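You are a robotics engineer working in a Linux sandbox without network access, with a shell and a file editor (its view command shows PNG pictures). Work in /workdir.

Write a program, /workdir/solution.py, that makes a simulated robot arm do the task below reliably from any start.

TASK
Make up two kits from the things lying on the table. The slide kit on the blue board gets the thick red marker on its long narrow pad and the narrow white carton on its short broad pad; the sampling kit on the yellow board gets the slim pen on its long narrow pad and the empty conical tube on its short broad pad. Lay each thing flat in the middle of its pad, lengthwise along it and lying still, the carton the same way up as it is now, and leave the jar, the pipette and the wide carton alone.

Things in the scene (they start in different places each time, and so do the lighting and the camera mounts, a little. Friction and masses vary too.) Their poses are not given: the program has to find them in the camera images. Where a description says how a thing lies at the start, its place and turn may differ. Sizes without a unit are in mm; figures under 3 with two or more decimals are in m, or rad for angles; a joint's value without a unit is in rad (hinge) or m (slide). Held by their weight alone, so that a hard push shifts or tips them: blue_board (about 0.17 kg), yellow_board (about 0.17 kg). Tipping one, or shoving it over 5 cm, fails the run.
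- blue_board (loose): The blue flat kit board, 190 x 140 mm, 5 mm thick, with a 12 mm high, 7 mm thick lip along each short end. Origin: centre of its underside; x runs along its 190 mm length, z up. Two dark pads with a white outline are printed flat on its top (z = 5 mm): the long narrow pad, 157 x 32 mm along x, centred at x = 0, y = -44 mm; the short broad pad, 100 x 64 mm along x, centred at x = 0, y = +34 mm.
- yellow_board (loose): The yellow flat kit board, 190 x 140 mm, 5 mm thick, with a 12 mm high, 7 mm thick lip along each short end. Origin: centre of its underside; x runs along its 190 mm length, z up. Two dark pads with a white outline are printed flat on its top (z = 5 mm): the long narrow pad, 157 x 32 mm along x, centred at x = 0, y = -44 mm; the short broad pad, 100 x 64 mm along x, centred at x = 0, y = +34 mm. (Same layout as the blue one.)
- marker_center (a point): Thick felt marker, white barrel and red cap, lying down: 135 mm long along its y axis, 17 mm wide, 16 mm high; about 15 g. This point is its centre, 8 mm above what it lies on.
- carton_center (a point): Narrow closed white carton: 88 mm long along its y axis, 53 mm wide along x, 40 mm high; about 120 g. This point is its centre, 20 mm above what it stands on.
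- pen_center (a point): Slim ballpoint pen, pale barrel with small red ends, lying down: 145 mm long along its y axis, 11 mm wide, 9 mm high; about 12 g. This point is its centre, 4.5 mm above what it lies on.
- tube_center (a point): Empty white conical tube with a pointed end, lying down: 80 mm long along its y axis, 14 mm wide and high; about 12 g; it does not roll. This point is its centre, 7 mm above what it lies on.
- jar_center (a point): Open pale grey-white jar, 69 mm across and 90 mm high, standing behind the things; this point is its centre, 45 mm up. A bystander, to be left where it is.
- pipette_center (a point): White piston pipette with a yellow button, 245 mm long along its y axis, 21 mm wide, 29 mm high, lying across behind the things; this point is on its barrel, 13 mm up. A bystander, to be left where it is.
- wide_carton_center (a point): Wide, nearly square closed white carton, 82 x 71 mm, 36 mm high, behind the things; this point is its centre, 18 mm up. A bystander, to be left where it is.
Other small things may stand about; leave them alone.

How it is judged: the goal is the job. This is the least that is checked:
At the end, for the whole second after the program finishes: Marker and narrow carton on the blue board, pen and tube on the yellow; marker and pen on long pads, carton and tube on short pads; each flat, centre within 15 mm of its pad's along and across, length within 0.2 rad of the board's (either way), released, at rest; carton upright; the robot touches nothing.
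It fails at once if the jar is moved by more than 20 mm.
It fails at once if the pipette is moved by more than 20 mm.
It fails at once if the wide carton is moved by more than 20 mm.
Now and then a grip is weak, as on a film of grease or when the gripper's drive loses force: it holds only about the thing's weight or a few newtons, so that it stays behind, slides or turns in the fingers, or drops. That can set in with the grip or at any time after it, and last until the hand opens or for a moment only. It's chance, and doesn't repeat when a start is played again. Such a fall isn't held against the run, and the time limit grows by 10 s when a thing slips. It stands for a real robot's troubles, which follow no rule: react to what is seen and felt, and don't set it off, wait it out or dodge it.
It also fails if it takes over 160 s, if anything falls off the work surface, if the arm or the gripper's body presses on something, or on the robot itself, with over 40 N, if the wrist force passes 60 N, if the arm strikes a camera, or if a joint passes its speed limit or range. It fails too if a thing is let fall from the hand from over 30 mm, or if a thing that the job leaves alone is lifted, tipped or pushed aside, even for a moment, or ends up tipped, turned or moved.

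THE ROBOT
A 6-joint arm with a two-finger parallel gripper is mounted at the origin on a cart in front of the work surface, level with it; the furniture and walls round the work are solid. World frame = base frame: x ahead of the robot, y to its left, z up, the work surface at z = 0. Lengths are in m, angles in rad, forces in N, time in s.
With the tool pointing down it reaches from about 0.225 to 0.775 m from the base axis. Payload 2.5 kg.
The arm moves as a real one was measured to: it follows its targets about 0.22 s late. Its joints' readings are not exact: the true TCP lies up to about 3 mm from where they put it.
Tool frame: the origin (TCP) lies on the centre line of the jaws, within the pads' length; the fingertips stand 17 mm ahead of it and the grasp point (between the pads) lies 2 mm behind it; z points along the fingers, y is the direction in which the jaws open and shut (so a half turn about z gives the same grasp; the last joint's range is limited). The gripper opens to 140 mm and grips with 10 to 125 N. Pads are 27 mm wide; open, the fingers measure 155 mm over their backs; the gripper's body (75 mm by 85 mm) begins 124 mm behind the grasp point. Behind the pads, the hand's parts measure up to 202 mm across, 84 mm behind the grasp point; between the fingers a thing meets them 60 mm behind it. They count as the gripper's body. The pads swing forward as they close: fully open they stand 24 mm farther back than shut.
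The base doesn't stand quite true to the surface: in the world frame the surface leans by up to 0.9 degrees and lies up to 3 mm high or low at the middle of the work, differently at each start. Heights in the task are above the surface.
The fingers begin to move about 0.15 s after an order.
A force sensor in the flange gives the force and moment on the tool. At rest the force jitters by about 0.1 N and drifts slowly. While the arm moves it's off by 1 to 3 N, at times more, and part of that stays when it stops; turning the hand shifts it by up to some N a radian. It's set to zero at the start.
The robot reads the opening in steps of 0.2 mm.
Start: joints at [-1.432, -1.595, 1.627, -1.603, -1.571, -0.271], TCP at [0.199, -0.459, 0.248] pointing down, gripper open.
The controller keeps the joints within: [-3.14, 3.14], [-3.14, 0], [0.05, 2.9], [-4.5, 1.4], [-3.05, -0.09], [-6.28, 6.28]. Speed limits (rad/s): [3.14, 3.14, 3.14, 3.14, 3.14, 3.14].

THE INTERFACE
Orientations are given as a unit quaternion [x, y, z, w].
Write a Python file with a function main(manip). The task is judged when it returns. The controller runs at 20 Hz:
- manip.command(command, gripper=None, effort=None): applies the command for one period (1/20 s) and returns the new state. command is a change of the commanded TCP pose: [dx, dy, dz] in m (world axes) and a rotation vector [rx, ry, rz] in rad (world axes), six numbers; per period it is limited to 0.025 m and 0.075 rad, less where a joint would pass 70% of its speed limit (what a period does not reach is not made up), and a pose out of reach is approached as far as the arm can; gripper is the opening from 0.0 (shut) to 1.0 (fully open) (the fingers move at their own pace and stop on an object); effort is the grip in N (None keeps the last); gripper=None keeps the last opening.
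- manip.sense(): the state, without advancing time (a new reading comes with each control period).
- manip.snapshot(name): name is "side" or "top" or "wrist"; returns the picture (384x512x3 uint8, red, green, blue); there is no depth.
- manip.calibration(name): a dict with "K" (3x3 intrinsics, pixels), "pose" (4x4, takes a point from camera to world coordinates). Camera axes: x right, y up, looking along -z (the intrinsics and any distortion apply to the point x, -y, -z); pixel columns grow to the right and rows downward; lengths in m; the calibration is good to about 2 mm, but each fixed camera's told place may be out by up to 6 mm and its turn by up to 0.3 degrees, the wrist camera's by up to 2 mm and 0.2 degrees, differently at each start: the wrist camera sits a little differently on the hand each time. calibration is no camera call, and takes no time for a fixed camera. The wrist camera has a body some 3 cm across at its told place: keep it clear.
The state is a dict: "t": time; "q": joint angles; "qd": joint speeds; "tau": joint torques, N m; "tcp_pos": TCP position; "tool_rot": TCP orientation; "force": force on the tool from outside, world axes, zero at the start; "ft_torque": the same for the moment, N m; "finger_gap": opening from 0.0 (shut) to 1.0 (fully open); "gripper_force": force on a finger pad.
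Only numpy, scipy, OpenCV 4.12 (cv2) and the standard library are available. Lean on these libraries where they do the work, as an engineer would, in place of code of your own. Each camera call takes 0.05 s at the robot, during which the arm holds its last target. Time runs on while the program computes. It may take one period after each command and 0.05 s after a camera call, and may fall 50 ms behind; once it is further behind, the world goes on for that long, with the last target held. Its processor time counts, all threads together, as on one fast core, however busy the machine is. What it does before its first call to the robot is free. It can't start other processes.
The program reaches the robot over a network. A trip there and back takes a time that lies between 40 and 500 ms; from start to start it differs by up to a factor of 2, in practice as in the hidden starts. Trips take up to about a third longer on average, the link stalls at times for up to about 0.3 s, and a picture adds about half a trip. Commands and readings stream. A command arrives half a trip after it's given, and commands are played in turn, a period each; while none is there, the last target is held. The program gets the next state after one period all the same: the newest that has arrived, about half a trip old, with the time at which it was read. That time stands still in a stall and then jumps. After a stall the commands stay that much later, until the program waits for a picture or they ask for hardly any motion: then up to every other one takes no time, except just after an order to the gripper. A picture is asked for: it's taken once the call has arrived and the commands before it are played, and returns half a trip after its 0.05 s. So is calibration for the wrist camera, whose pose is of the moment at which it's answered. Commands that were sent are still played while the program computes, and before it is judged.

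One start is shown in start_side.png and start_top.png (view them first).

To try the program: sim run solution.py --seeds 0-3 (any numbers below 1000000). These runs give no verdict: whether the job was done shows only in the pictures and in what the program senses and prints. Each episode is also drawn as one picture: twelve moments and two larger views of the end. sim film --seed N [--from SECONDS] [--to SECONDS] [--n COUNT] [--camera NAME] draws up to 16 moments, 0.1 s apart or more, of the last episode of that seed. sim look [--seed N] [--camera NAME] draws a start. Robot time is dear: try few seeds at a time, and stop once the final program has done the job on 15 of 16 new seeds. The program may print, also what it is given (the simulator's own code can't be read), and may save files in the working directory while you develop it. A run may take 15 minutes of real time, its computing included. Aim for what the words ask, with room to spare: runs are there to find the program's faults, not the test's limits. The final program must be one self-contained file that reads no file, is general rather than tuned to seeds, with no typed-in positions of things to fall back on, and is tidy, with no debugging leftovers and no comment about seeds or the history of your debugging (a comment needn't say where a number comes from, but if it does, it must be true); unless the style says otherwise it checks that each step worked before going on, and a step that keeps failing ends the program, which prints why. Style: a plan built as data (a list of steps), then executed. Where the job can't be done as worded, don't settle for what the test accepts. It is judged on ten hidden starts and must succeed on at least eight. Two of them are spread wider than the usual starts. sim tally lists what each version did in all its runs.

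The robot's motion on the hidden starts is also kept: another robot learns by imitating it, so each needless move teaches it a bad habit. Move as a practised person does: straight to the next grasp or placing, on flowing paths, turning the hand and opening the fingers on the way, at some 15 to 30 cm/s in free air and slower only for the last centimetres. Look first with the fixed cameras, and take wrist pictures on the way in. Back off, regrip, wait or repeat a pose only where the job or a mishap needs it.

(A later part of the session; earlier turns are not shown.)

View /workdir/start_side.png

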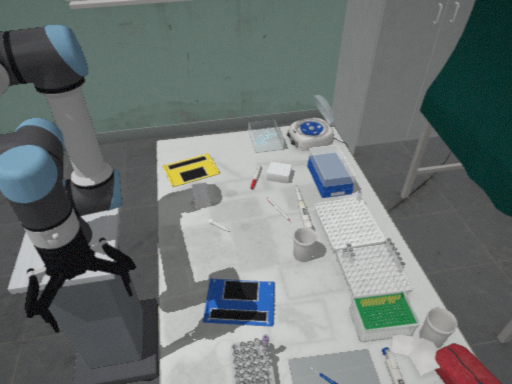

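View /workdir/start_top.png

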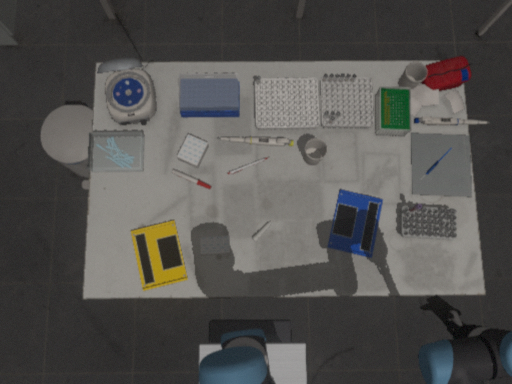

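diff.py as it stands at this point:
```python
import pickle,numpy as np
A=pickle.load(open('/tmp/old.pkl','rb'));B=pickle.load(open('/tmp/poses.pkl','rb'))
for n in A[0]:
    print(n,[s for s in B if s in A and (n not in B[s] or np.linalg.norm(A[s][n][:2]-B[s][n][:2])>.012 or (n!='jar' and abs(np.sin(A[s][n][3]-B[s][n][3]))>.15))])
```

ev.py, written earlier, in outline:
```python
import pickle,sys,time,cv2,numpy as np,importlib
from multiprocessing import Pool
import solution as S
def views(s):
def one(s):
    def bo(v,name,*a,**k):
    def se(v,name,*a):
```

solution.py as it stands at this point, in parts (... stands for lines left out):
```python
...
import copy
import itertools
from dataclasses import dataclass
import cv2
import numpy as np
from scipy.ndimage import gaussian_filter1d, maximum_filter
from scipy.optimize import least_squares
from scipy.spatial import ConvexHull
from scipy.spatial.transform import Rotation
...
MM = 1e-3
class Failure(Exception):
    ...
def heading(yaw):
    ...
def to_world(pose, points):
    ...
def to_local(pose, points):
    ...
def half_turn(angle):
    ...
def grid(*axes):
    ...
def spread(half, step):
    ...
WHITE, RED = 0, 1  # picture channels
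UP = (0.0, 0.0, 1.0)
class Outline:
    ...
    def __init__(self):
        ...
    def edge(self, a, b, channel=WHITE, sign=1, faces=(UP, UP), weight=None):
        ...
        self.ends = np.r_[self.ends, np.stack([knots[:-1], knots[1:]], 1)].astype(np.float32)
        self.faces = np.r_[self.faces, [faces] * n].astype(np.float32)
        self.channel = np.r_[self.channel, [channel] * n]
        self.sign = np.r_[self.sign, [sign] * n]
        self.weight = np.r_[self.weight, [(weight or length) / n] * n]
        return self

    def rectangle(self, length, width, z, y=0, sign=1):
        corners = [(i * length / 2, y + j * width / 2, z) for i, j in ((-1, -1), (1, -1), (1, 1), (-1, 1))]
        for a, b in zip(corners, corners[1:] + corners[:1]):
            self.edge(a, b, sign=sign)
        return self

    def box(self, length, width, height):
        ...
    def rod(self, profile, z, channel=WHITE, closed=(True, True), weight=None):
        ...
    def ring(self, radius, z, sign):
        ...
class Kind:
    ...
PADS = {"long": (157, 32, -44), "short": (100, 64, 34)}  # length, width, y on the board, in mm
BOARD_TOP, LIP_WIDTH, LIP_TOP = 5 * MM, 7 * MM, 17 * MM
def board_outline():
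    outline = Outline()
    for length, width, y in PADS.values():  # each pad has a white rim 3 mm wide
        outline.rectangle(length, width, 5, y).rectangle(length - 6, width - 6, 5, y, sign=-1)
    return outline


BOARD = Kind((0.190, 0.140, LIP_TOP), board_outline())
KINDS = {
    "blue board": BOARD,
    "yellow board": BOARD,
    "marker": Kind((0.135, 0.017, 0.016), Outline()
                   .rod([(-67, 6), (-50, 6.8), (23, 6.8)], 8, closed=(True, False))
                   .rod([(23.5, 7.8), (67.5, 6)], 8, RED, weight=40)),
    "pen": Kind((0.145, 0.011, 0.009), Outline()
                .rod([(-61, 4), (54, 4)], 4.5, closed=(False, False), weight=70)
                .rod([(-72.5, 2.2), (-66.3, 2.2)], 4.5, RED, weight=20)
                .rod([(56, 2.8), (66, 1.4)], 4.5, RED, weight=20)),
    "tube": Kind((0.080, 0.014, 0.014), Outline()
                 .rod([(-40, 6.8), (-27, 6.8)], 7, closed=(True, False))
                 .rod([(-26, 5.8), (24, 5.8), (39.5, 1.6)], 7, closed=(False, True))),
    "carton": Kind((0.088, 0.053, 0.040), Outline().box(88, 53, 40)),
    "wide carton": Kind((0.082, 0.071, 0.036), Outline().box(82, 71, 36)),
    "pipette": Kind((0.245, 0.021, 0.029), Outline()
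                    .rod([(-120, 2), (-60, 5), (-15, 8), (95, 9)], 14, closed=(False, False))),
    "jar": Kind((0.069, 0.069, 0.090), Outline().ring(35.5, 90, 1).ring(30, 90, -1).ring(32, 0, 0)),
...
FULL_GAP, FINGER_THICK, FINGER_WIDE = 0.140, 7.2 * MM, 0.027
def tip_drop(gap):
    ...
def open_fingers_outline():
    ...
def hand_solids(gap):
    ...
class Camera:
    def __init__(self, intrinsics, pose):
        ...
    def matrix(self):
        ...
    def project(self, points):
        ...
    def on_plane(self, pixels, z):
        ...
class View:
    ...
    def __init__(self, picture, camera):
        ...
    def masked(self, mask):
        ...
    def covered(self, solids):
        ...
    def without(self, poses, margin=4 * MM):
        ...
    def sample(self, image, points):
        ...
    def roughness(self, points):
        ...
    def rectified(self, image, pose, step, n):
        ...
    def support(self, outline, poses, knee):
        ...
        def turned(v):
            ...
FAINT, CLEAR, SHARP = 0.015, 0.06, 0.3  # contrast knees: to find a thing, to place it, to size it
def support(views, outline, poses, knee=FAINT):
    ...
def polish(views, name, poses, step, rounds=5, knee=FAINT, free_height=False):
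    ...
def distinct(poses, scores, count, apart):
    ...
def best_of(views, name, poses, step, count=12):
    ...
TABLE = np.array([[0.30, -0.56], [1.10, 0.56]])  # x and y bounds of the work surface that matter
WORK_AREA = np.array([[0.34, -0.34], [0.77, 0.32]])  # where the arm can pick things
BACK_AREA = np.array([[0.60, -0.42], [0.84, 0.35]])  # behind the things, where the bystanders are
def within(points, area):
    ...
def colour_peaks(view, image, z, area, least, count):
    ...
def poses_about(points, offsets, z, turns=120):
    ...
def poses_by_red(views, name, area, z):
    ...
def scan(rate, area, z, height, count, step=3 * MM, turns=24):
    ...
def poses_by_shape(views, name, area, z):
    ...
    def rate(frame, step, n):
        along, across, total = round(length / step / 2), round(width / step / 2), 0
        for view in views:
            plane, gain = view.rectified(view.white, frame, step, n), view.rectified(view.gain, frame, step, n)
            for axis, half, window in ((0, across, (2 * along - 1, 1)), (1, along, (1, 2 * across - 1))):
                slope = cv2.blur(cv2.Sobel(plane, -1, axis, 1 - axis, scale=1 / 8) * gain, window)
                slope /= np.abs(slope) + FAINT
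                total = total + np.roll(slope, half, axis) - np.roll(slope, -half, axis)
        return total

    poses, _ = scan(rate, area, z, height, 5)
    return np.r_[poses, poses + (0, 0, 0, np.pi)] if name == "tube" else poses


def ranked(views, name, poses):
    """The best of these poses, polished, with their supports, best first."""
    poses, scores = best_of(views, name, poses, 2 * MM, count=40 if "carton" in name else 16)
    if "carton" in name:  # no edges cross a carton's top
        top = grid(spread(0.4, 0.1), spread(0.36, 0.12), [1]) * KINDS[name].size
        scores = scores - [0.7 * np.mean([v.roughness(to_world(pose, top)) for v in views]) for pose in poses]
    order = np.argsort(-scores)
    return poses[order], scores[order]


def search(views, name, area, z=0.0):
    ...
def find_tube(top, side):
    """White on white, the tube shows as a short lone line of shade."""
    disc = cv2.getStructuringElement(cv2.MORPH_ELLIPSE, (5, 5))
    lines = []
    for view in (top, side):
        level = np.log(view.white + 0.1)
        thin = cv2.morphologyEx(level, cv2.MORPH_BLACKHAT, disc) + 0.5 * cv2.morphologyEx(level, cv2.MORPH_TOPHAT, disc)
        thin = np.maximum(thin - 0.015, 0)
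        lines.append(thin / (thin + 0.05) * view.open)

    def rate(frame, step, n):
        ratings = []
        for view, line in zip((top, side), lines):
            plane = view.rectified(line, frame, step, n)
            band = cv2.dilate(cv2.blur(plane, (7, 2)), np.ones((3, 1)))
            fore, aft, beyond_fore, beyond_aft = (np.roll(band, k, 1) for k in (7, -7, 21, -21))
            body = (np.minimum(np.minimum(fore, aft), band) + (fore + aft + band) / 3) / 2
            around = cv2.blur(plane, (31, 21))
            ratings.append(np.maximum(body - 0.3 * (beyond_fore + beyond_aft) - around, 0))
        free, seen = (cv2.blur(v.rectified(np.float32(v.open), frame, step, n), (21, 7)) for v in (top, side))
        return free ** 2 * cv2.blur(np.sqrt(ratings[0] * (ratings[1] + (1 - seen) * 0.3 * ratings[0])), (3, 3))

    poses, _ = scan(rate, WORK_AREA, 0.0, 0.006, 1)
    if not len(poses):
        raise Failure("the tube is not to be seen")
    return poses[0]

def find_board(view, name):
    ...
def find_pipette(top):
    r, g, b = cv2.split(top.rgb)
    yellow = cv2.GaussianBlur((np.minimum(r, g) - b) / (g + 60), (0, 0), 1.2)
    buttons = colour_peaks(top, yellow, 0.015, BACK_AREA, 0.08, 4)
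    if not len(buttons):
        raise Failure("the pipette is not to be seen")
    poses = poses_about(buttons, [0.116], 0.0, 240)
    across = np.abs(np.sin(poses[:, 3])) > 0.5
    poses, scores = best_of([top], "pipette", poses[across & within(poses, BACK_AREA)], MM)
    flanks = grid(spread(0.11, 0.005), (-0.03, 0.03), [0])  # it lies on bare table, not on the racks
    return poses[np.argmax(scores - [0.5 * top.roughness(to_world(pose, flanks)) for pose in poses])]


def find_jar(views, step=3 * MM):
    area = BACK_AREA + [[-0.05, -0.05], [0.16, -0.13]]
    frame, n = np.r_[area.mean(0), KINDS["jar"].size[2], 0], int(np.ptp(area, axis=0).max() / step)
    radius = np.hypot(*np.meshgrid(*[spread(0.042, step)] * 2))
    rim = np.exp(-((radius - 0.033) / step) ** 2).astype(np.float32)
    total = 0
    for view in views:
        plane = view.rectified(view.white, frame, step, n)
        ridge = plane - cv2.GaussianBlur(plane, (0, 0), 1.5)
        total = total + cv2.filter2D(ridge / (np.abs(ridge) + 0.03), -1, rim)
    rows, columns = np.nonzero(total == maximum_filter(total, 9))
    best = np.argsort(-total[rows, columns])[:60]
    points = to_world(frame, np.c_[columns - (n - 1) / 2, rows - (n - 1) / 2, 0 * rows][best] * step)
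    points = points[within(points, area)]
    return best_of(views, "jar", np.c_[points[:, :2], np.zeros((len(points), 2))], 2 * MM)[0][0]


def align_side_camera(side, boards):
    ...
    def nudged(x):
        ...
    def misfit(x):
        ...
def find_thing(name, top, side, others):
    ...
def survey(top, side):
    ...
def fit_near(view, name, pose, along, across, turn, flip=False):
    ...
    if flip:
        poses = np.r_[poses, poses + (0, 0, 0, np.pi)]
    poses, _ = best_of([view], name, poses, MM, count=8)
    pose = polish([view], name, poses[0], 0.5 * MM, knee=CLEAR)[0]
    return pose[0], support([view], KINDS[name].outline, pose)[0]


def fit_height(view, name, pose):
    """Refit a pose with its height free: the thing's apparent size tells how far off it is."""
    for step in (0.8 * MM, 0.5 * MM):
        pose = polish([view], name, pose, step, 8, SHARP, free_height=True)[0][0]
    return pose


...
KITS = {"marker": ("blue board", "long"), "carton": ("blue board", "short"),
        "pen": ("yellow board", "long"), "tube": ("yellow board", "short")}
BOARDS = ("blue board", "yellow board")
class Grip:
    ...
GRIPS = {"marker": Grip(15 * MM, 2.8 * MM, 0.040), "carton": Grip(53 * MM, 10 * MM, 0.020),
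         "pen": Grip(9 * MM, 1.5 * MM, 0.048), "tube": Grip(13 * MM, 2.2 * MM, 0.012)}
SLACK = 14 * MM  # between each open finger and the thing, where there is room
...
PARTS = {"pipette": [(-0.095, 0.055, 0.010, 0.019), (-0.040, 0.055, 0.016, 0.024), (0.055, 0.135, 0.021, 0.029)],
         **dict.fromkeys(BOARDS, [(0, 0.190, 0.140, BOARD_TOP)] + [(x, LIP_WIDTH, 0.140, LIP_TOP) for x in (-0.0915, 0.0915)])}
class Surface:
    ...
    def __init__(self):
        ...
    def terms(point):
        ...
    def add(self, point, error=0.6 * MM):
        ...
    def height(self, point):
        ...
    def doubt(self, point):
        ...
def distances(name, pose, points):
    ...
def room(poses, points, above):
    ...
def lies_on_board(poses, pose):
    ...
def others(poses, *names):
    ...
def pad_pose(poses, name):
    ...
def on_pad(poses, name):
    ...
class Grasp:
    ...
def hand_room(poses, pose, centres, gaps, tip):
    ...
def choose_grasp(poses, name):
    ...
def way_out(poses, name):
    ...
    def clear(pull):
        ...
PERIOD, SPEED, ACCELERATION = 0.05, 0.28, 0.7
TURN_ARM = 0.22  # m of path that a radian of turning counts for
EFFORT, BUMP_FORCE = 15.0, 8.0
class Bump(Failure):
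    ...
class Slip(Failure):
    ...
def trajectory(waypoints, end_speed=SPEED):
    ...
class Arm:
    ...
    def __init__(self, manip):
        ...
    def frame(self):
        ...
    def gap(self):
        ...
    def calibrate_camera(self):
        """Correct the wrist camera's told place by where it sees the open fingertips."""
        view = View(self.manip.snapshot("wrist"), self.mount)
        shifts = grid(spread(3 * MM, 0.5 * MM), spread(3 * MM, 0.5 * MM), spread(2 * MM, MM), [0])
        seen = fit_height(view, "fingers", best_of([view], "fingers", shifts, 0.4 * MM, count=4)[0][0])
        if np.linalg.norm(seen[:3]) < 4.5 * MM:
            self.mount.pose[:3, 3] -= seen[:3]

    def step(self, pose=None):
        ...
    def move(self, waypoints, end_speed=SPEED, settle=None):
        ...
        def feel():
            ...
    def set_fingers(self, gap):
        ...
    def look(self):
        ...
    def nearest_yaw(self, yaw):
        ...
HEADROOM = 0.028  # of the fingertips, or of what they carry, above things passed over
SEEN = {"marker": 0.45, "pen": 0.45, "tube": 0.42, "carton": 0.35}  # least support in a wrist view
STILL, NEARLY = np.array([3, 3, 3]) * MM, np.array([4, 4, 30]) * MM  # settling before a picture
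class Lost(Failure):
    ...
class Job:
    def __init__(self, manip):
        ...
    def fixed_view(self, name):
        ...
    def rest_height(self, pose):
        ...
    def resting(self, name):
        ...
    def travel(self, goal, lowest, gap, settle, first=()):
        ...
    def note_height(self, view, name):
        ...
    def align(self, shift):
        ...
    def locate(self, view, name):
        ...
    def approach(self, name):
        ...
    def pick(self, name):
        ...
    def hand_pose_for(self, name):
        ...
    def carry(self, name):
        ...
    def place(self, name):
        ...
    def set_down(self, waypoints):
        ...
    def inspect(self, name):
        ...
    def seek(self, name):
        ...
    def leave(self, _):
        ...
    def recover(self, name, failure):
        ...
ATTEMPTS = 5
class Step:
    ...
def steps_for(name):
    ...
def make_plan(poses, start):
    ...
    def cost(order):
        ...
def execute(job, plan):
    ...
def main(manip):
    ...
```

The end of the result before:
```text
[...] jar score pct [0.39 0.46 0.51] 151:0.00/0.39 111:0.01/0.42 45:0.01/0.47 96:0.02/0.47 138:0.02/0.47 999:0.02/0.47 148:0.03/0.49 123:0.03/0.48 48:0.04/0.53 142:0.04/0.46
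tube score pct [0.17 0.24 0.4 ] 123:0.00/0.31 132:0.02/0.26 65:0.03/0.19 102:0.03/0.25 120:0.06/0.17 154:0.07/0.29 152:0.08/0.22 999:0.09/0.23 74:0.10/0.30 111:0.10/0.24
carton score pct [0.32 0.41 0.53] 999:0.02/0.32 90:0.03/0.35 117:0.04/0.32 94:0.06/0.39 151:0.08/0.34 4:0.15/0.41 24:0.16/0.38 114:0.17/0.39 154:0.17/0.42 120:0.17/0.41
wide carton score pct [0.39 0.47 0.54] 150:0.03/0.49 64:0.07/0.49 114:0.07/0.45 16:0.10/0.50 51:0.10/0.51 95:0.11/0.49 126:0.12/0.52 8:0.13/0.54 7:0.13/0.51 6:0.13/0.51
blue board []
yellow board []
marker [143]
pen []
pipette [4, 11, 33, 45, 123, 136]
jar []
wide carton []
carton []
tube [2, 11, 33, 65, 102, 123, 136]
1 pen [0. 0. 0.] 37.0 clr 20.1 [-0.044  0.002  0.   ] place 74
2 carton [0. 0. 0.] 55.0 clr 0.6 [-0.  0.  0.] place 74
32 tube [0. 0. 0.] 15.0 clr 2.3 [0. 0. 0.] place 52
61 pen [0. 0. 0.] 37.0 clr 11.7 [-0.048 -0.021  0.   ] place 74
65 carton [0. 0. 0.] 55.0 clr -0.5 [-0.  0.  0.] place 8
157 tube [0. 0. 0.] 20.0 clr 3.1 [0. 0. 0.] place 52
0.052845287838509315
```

```bash
cd /workdir; export OMP_NUM_THREADS=1 OPENBLAS_NUM_THREADS=1; cp /tmp/poses.pkl /tmp/keep.pkl; python3 ev.py 2 4 11 33 45 65 102 123 136 999 151 32 157 143 31 22 >/dev/null; python3 -c "
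import cv2;cv2.imwrite('/tmp/a.png',cv2.imread('/tmp/e0.png')[:1240])"
```

View /tmp/a.png

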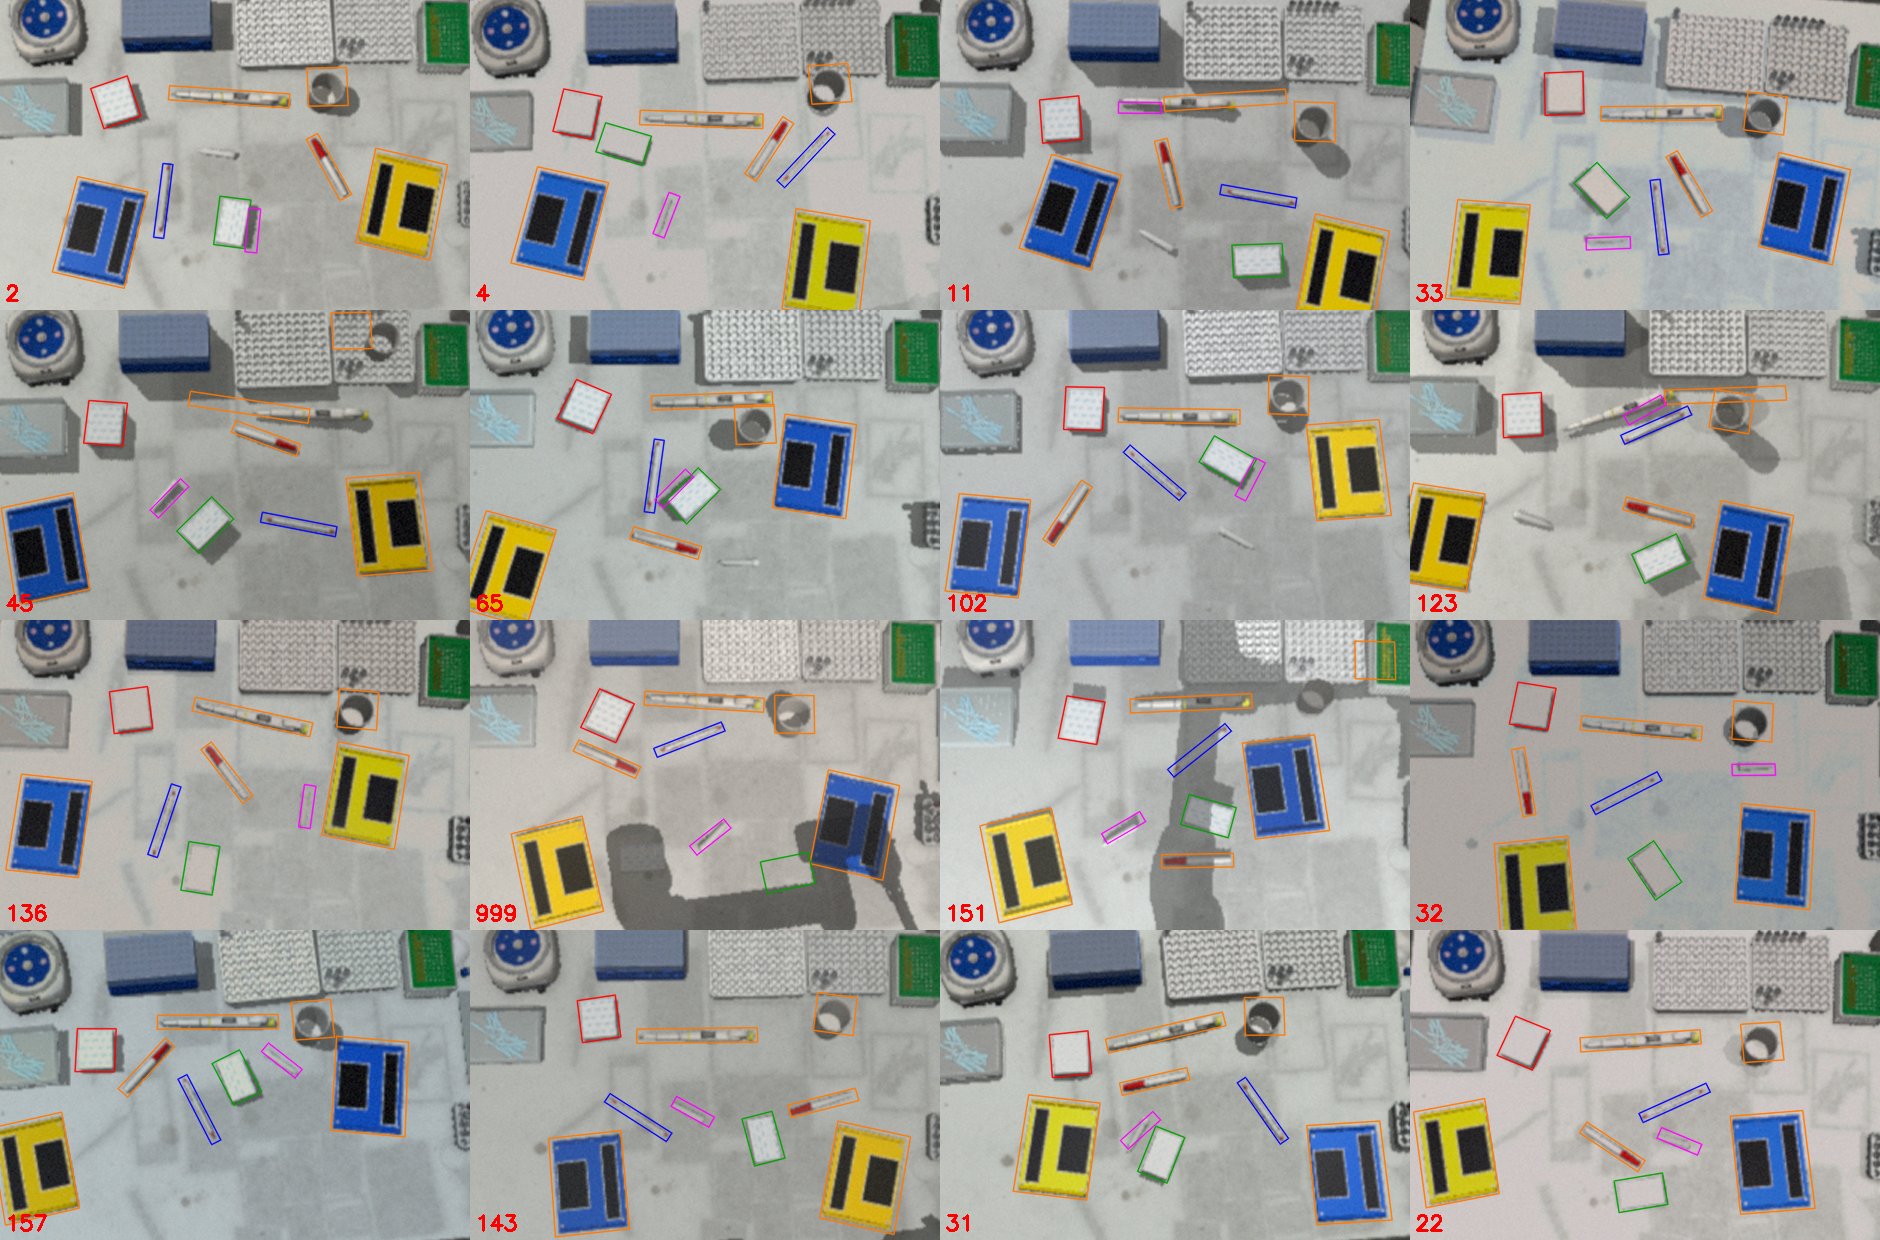

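```bash
cd /workdir; python3 - <<'E'
s=open('part_vision.py').read()
s=s.replace("""                    .rod([(-120, 2), (-60, 5), (-15, 8), (95, 9)], 14, closed=(False, False))),""","""                    .rod([(-120, 2), (-60, 5), (-15, 8), (95, 9)], 14, closed=(False, False))
                    .rectangle(29, 9, 24, x=26, sign=-1)),  # its dark display""")
s=s.replace("def rectangle(self, length, width, z, y=0, sign=1):","def rectangle(self, length, width, z, x=0, y=0, sign=1):").replace("corners = [(i * length / 2, y","corners = [(x + i * length / 2, y").replace("5, y).rect","5, y=y).rect").replace("5, y, sign=-1","5, y=y, sign=-1")
s=s.replace("""    poses = poses_about(buttons, [0.116], 0.0, 240)""","""    strength = top.sample(yellow, buttons)
    poses = poses_about(buttons[strength > 0.7 * strength[0]], [0.116], 0.0, 240)""")
s=s.replace("[0.5 * top.roughness","[0.2 * top.roughness")
s=s.replace("""        thin = cv2.morphologyEx(level, cv2.MORPH_BLACKHAT, disc) + 0.5 * cv2.morphologyEx(level, cv2.MORPH_TOPHAT, disc)
""","""        blind = np.float32(1 - view.open)  # shade or light that adjoins a known thing is not a line
        thin = (cv2.morphologyEx(level - 9 * blind, cv2.MORPH_BLACKHAT, disc)
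                + 0.5 * cv2.morphologyEx(level + 9 * blind, cv2.MORPH_TOPHAT, disc))
""")
s=s.replace("""    return best_of(views, "jar", np.c_[points[:, :2], np.zeros((len(points), 2))], 2 * MM)[0][0]""","""    poses, scores = best_of(views, "jar", np.c_[points[:, :2], np.zeros((len(points), 2))], 2 * MM)
    wall = grid(spread(0.016, 0.008), [-0.03], np.arange(0.02, 0.07, 0.008))  # plain, unlike the racks
    return poses[np.argmax(scores - [0.3 * views[1].roughness(pose[:3] + wall) for pose in poses])]""")
open('part_vision.py','w').write(s)
E
cat part_vision.py part_act.py > solution.py; export OMP_NUM_THREADS=1 OPENBLAS_NUM_THREADS=1; python3 ev.py | grep -E 'time|tube|pip'; python3 diff.py
cat > t.py <<'E'
import ev,pickle,numpy as np
from multiprocessing import Pool
S=ev.S;P=pickle.load(open('/tmp/poses.pkl','rb'))
def one(s):
    v=ev.views(s);p=P[s];S.align_side_camera(v[1],{n:p[n] for n in S.BOARDS})
    tb=S.grid(*S.TABLE.T,[0.]);v=[w.masked(w.covered([tb])).without(S.others(p,'carton','tube')) for w in v]
    c,sc=S.search(v,'carton',S.WORK_AREA)
    true=p['carton'][:2] if s!=999 else S.Camera(**dict(zip(['intrinsics','pose'],[ev.cal[s]['top']['K'],ev.cal[s]['top']['pose']]))).on_plane(np.array([[215,244.5]]),.04)[0,:2]
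    good=np.linalg.norm(c[:,:2]-true,axis=1)<.01; far=np.linalg.norm(c[:,:2]-true,axis=1)>.04
    top=S.grid(S.spread(0.4, 0.1), S.spread(0.36, 0.12), [1]) * S.KINDS['carton'].size
    r=np.array([np.mean([w.roughness(S.to_world(q,top)) for w in v]) for q in c])
    out={}
    for k in (.015,.008,.004):
        a=S.support(v,S.KINDS['carton'].outline,c,k)
        for w in (.3,.7): 
            x=a-w*r; out[k,w]=(x[good].max() if good.any() else 0)-(x[far].max() if far.any() else 0)
    return out
R=dict(zip(P,Pool(4).map(one,list(P))))
for k in R[0]: print(k,sorted((round(R[s][k].item(),2),s) for s in R)[:7])
E
python3 t.py
```

```text
time 0.7883250795093167
pipette score pct [0.48 0.54 0.66] 24:0.06/0.48 136:0.08/0.56 111:0.09/0.51 155:0.12/0.57 4:0.13/0.53 123:0.13/0.66 6:0.14/0.57 33:0.15/0.55 95:0.15/0.54 78:0.17/0.61
tube score pct [0.16 0.24 0.4 ] 65:0.03/0.16 120:0.06/0.17 152:0.07/0.22 999:0.09/0.23 84:0.10/0.24 102:0.11/0.22 111:0.11/0.24 7:0.11/0.22 71:0.12/0.21 121:0.12/0.24
blue board []
yellow board []
marker [143]
pen []
pipette [4, 33, 136]
jar [138, 151]
wide carton []
carton []
tube [2, 31, 33, 136]
(0.015, 0.3) [(-0.35, 999), (0.02, 117), (0.05, 90), (0.09, 151), (0.13, 94), (0.17, 120), (0.17, 155)]
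(0.015, 0.7) [(-0.32, 999), (0.02, 90), (0.04, 117), (0.06, 94), (0.07, 151), (0.15, 120), (0.16, 20)]
(0.008, 0.3) [(-0.4, 999), (0.03, 117), (0.04, 90), (0.1, 151), (0.13, 94), (0.15, 4), (0.16, 120)]
(0.008, 0.7) [(-0.36, 999), (0.01, 90), (0.04, 117), (0.05, 94), (0.07, 151), (0.13, 120), (0.15, 114)]
(0.004, 0.3) [(-0.47, 999), (0.02, 90), (0.04, 117), (0.07, 151), (0.1, 4), (0.12, 94), (0.13, 120)]
(0.004, 0.7) [(-0.45, 999), (-0.01, 90), (0.01, 117), (0.02, 151), (0.05, 94), (0.1, 120), (0.11, 4)]
```

```bash
cd /workdir; cat > t2.py <<'E'
import ev,pickle,numpy as np,cv2
S=ev.S;P=pickle.load(open('/tmp/poses.pkl','rb'))
s=999
v=ev.views(s);p=P[s];S.align_side_camera(v[1],{n:p[n] for n in S.BOARDS})
tb=S.grid(*S.TABLE.T,[0.]);v=[w.masked(w.covered([tb])).without(S.others(p,'carton','tube')) for w in v]
true=np.r_[v[0].camera.on_plane(np.array([[215,244.5]]),.04)[0,:2],0,np.pi/2]
c=S.poses_by_shape(v,'carton',S.WORK_AREA,0);d=np.linalg.norm(c[:,:2]-true[:2],axis=1);print(np.sort(d)[:4],np.argsort(d)[:4])
c,sc=S.ranked(v,'carton',true+S.grid(S.spread(.009,.003),S.spread(.009,.003),[0],S.spread(.1,.05)));print(true,c[:3],sc[:3],[S.support([w],S.KINDS['carton'].outline,c[:1]) for w in v])
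row=[]
for s in (999,90,117):
  v=ev.views(s);q=c[0] if s==999 else P[s]['carton']
  for w in v:
    row.append(np.clip((w.rectified(w.rgb[...,::-1].copy(),np.r_[q[:2],.04,0],.0007,300)-40)*2.2,0,255).astype(np.uint8))
cv2.imwrite('/tmp/a.png',np.hstack(row))
E
python3 t2.py
```

View /tmp/a.png

```text
[0.02207924 0.06240615 0.06433014 0.08577036] [104  74  96  94]
[0.44089012 0.10788538 0.         1.57079633] [[0.44182412 0.10743158 0.         1.60975087]
 [0.44217612 0.10711118 0.         1.61411451]
 [0.44043632 0.10647118 0.         1.72156451]] [0.33950871 0.33866068 0.3327582 ] [array([0.4765816]), array([0.30446274])]
```

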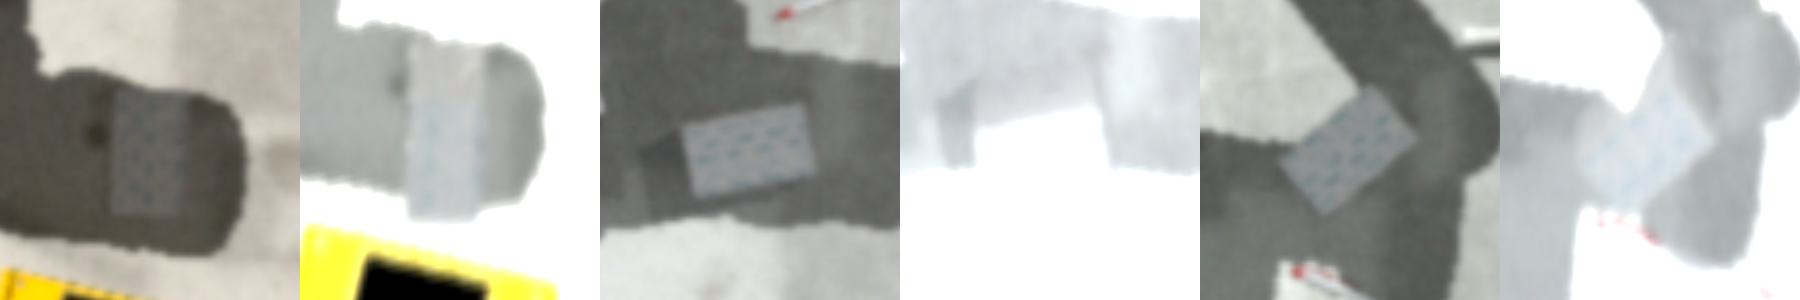

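```bash
cd /workdir; python3 - <<'E'
s=open('part_vision.py').read()
s=s.replace("total = total + np.roll(slope, half, axis) - np.roll(slope, -half, axis)","total = total + np.maximum(np.roll(slope, half, axis), -0.1) + np.maximum(-np.roll(slope, -half, axis), -0.1)")
s=s.replace("""    if "carton" in name:  # no edges cross a carton's top
        top = grid(spread(0.4, 0.1), spread(0.36, 0.12), [1]) * KINDS[name].size
        scores = scores - [0.7 * np.mean([v.roughness(to_world(pose, top)) for v in views]) for pose in poses]
""","""    if "carton" in name:
        scores = scores + np.mean([[carton_look(view, name, pose) for pose in poses] for view in views], 0)
""")
s=s.replace("def ranked(",'''def carton_look(view, name, pose):
    """A carton's top has no edges across it and is a little bluer than the table round it."""
    top = to_world(pose, grid(spread(0.4, 0.1), spread(0.36, 0.12), [1]) * KINDS[name].size)
    around = to_world(pose, grid((-0.7, -0.25, 0.25, 0.7), (-0.8, 0.8), [1]) * KINDS[name].size)
    tints = [np.median((b - g) / (g + 20)) for _, g, b in (view.sample(view.rgb, p).T for p in (top, around))]
    return 3 * np.clip(tints[0] - tints[1], 0, 0.04) - 0.6 * view.roughness(top)


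def ranked(''')
open('part_vision.py','w').write(s)
E
cat part_vision.py part_act.py > solution.py; export OMP_NUM_THREADS=1 OPENBLAS_NUM_THREADS=1; cp /tmp/poses.pkl /tmp/old.pkl; python3 ev.py | grep -E 'time|tube|cart'; python3 diff.py
cat > devtail.py <<'E'


# ---- development logging
import pickle as _pk, os as _os, time as _tm
_main = main
def main(manip):
    np.set_printoptions(precision=1, suppress=True, linewidth=200)
    rec = dict(pics=[], states=[], fits=[], events=[])
    class M:
        def command(s, c, gripper=None, effort=None):
            st = manip.command(c, gripper=gripper, effort=effort); rec['states'].append((np.array(c), gripper, st)); return st
        def sense(s): return manip.sense()
        def calibration(s, n):
            c = manip.calibration(n); rec[n] = c; return c
        def snapshot(s, n):
            a = manip.sense(); im = manip.snapshot(n); rec['pics'].append(dict(n=n, im=im, a=a, b=manip.sense())); return im
    g = globals(); T = lambda: manip.sense()['t']
    fn, fh = fit_near, fit_height
    def fit_near2(view, name, pose, *a, **k):
        p, sc = fn(view, name, pose, *a, **k)
        rec['fits'].append(dict(pic=len(rec['pics']) - 1, cam=view.camera.pose.copy(), name=name, prior=np.array(pose), pose=p.copy(), score=sc))
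        d = np.r_[to_local(pose, p[:3]), half_turn(p[3] - pose[3])] * 1000
        rec['events'].append(f"   fit {name} d={d} z={p[2]*1000:.1f} s={sc:.2f}"); return p, sc
    def fit_height2(view, name, pose):
        p = fh(view, name, pose); rec['events'].append(f"   height {name} {p * 1000}"); return p
    g['fit_near'], g['fit_height'] = fit_near2, fit_height2
    def wrap(act):
        f = getattr(Job, act)
        def w(self, n):
            t = T(); rec['job'] = self
            try: return f(self, n)
            finally:
                a = self.arm; ex = ''
                if act == 'pick': ex = f"gap={a.gap*1000:.1f} tip={(a.target[2]-tip_drop(a.gap)-self.surface.height(a.target))*1000:.1f} doubt={self.surface.doubt(a.target)*1000:.1f} at={a.target*1000} Fz={a.state['force'][2]:.1f}"
                if act == 'inspect': ex = f"OFF={to_local(pad_pose(self.poses, n), self.poses[n][:3])*1000} {half_turn(self.poses[n][3]-pad_pose(self.poses, n)[3]):.3f}"
                rec['events'].append(f"{act} {n} {t:.1f}-{T():.1f} {ex}")
        setattr(Job, act, w)
    for act in ('pick', 'carry', 'place', 'inspect', 'seek'): wrap(act)
    try: _main(M())
    finally:
        job = rec.pop('job', None)
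        if job: rec['poses'] = job.poses; rec['mount'] = job.arm.mount.pose
        k = len([f for f in _os.listdir('data') if f.startswith('run')])
        k = f"{k:03d}_{int(rec['top']['pose'][0][3]*1e5)%1000}"
        for e in rec['events']:
            if VERBOSE or not e.startswith('   fit'): print(e)
        print('saved', k)
        _pk.dump(rec, open(f'data/run{k}.pkl', 'wb'))
E
cat > mk.sh <<'E'
cat part_vision.py part_act.py > solution.py; (cat solution.py devtail.py; echo "VERBOSE=${1:-0}") > dev.py
E
sh mk.sh 1; sim run dev.py --seeds 5
```

```text
time 1.0532617080807452
tube score pct [0.16 0.24 0.4 ] 65:0.03/0.16 120:0.06/0.17 152:0.07/0.22 999:0.09/0.23 84:0.10/0.24 102:0.11/0.22 111:0.11/0.24 7:0.11/0.22 71:0.12/0.21 121:0.12/0.24
carton score pct [0.33 0.42 0.57] 999:0.03/0.33 90:0.08/0.42 117:0.09/0.38 151:0.12/0.41 155:0.14/0.49 94:0.14/0.41 4:0.15/0.42 120:0.18/0.42 114:0.18/0.42 24:0.19/0.41
wide carton score pct [0.41 0.49 0.58] 150:0.04/0.49 51:0.07/0.55 64:0.07/0.50 114:0.07/0.46 15:0.09/0.48 95:0.10/0.50 16:0.10/0.51 126:0.13/0.56 6:0.13/0.52 8:0.13/0.65
blue board []
yellow board []
pen []
pipette []
jar []
wide carton []
carton []
marker []
tube []
seed 5: ran (40.91 s, 1.84 s of it while the program computed)
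  peaks (forces smoothed over 0.04 s; joint_speed as a share of its limit): {'wrist_N': 3.01, 'joint_speed': 0.38}
  printed:
    Both kits are made up.
       height fingers [ 1.1 -1.9 -0.2 -4.3]
       fit pen d=[-1.6 -3.   0.  19.7] z=0.0 s=0.73
       fit pen d=[-0.   0.   0.  18.3] z=0.0 s=0.73
       height pen [ 605.3   67.5    1.9 2772.1]
    pick pen 1.9-7.2 gap=8.2 tip=2.1 doubt=0.6 at=[ 605.3   67.5   20.8 -369.5] Fz=1.3
       fit pen d=[ -0.2   0.7   0.  -17.5] z=-19.1 s=0.58
       fit yellow board d=[ 1.3  1.3  0.  13.8] z=2.1 s=0.59
       height yellow board [ 522.4  345.     5.4 2874.2]
    carry pen 7.2-9.8 
    place pen 9.8-11.2 
       fit pen d=[0.1 0.4 0.  8.8] z=10.6 s=0.86
    inspect pen 11.2-11.9 OFF=[0.1 0.4 0.2] 0.009
       fit carton d=[  0.7   0.5   0.  111.5] z=3.6 s=0.47
    pick carton 11.9-15.9 gap=52.4 tip=10.9 doubt=1.0 at=[445.8 187.7  29.2 974.2] Fz=2.6
       fit carton d=[ 0.2  0.3  0.  -6.9] z=-25.6 s=0.46
       fit carton d=[ -0.8   0.    0.  -14.3] z=-28.6 s=0.47
       fit carton d=[-1.9 -0.9  0.   0. ] z=-31.6 s=0.42
       fit carton d=[-2.1 -1.   0.   0.2] z=-34.6 s=0.37
       fit carton d=[12.   0.8  0.  -5. ] z=-37.6 s=0.35
       fit carton d=[11.5 -3.7  0.  17.4] z=-40.6 s=0.39
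       fit carton d=[11.3 -3.6  0.  16.2] z=-43.6 s=0.41
       fit carton d=[11.3  1.7  0.  -2.9] z=-46.6 s=0.31
       fit carton d=[11.  -3.6  0.  17.5] z=-49.6 s=0.43
       fit carton d=[ -3.2   3.4   0.  -55.9] z=-52.6 s=0.33
       fit blue board d=[ 3.  -3.2  0.   9.3] z=-1.3 s=0.48
       height blue board [ 404.1 -269.3   -2.4 6161.8]
    carry carton 15.9-19.0 
    place carton 19.0-20.6 
       fit carton d=[ 0.3  0.7  0.  36.4] z=3.1 s=0.58
    inspect carton 20.6-21.2 OFF=[0.3 0.7 0.5] 0.036
       fit marker d=[-1.3 -1.   0.  11.5] z=-1.3 s=0.73
    pick marker 21.2-24.9 gap=14.4 tip=3.7 doubt=0.9 at=[ 641.4 -195.8   19.4   29.7] Fz=1.0
       fit marker d=[1.7 0.2 0.  0.1] z=-20.7 s=0.55
       fit blue board d=[ 0.1 -0.9  0.   2.5] z=-2.3 s=0.45
    carry marker 24.9-27.1 
    place marker 27.1-28.8 
       fit marker d=[-1.7  0.1  0.   3.1] z=2.2 s=0.81
    inspect marker 28.8-29.4 OFF=[-1.7  0.1 -0.5] 0.003
       fit tube d=[-4.9 -2.8  0.  26.2] z=0.9 s=0.67
    pick tube 29.4-33.7 gap=12.4 tip=2.6 doubt=0.4 at=[561.3 -18.1  20.5 680.7] Fz=1.2
       fit tube d=[ -2.1   1.    0.  -16.4] z=-19.6 s=0.61
       fit yellow board d=[-0.2  0.7  0.   0.5] z=5.2 s=0.64
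    carry tube 33.7-36.4 
    place tube 36.4-37.9 
       fit tube d=[ 1.4 -0.4  0.  -1.5] z=9.8 s=0.90
    inspect tube 37.9-38.6 OFF=[ 1.4 -0.4 -0.4] -0.001
    saved 000_597
seed 5 drawn, picture: /workdir/pics/film_3_5.png
1 run
```

View /workdir/pics/film_3_5.png

```bash
cd /workdir; cat > show.py <<'E'
import sys,pickle,glob,cv2,numpy as np,solution as S
rec=pickle.load(open(glob.glob(f'data/run{sys.argv[1]}*')[0],'rb'))
ims=[]
for k,p in enumerate(rec['pics']):
    if p['n']!='wrist' or k==0: continue
    if len(sys.argv)>2 and str(k) not in sys.argv[2:]: continue
    f=2 if len(sys.argv)>2 else 1.2
    im=cv2.resize(p['im'][:340,56:456,::-1],None,fx=f,fy=f,interpolation=cv2.INTER_CUBIC)
    best={}
    for F in rec['fits']:
        key=(F['name'],F['cam'][0,3].round(4))
        if F['pic']==k and (key not in best or F['score']>=best[key]['score']): best[key]=F
    for j,F in enumerate(best.values()):
        o=S.KINDS[F['name']].outline;c=S.Camera(rec['wrist']['K'],F['cam'])
        uv=(c.project(S.to_world(F['pose'],o.ends[o.weight>0].reshape(-1,3)))-[56,0]+.5)*f-.5
        cv2.polylines(im,list((uv.reshape(-1,2,2)*16).astype(np.int32)),False,(0,200,0),1,cv2.LINE_AA,4)
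        cv2.putText(im,f"{k} {F['name']} {F['score']:.2f}",(5,im.shape[0]-8-18*j),0,.5,(255,255,0),1)
    ims.append(im)
n=2 if len(sys.argv)>2 else 4
while len(ims)%n: ims.append(ims[0]*0)
cv2.imwrite('/tmp/a.png',np.vstack([np.hstack(ims[i:i+n]) for i in range(0,len(ims),n)]))
E
python3 show.py 000
```

View /tmp/a.png

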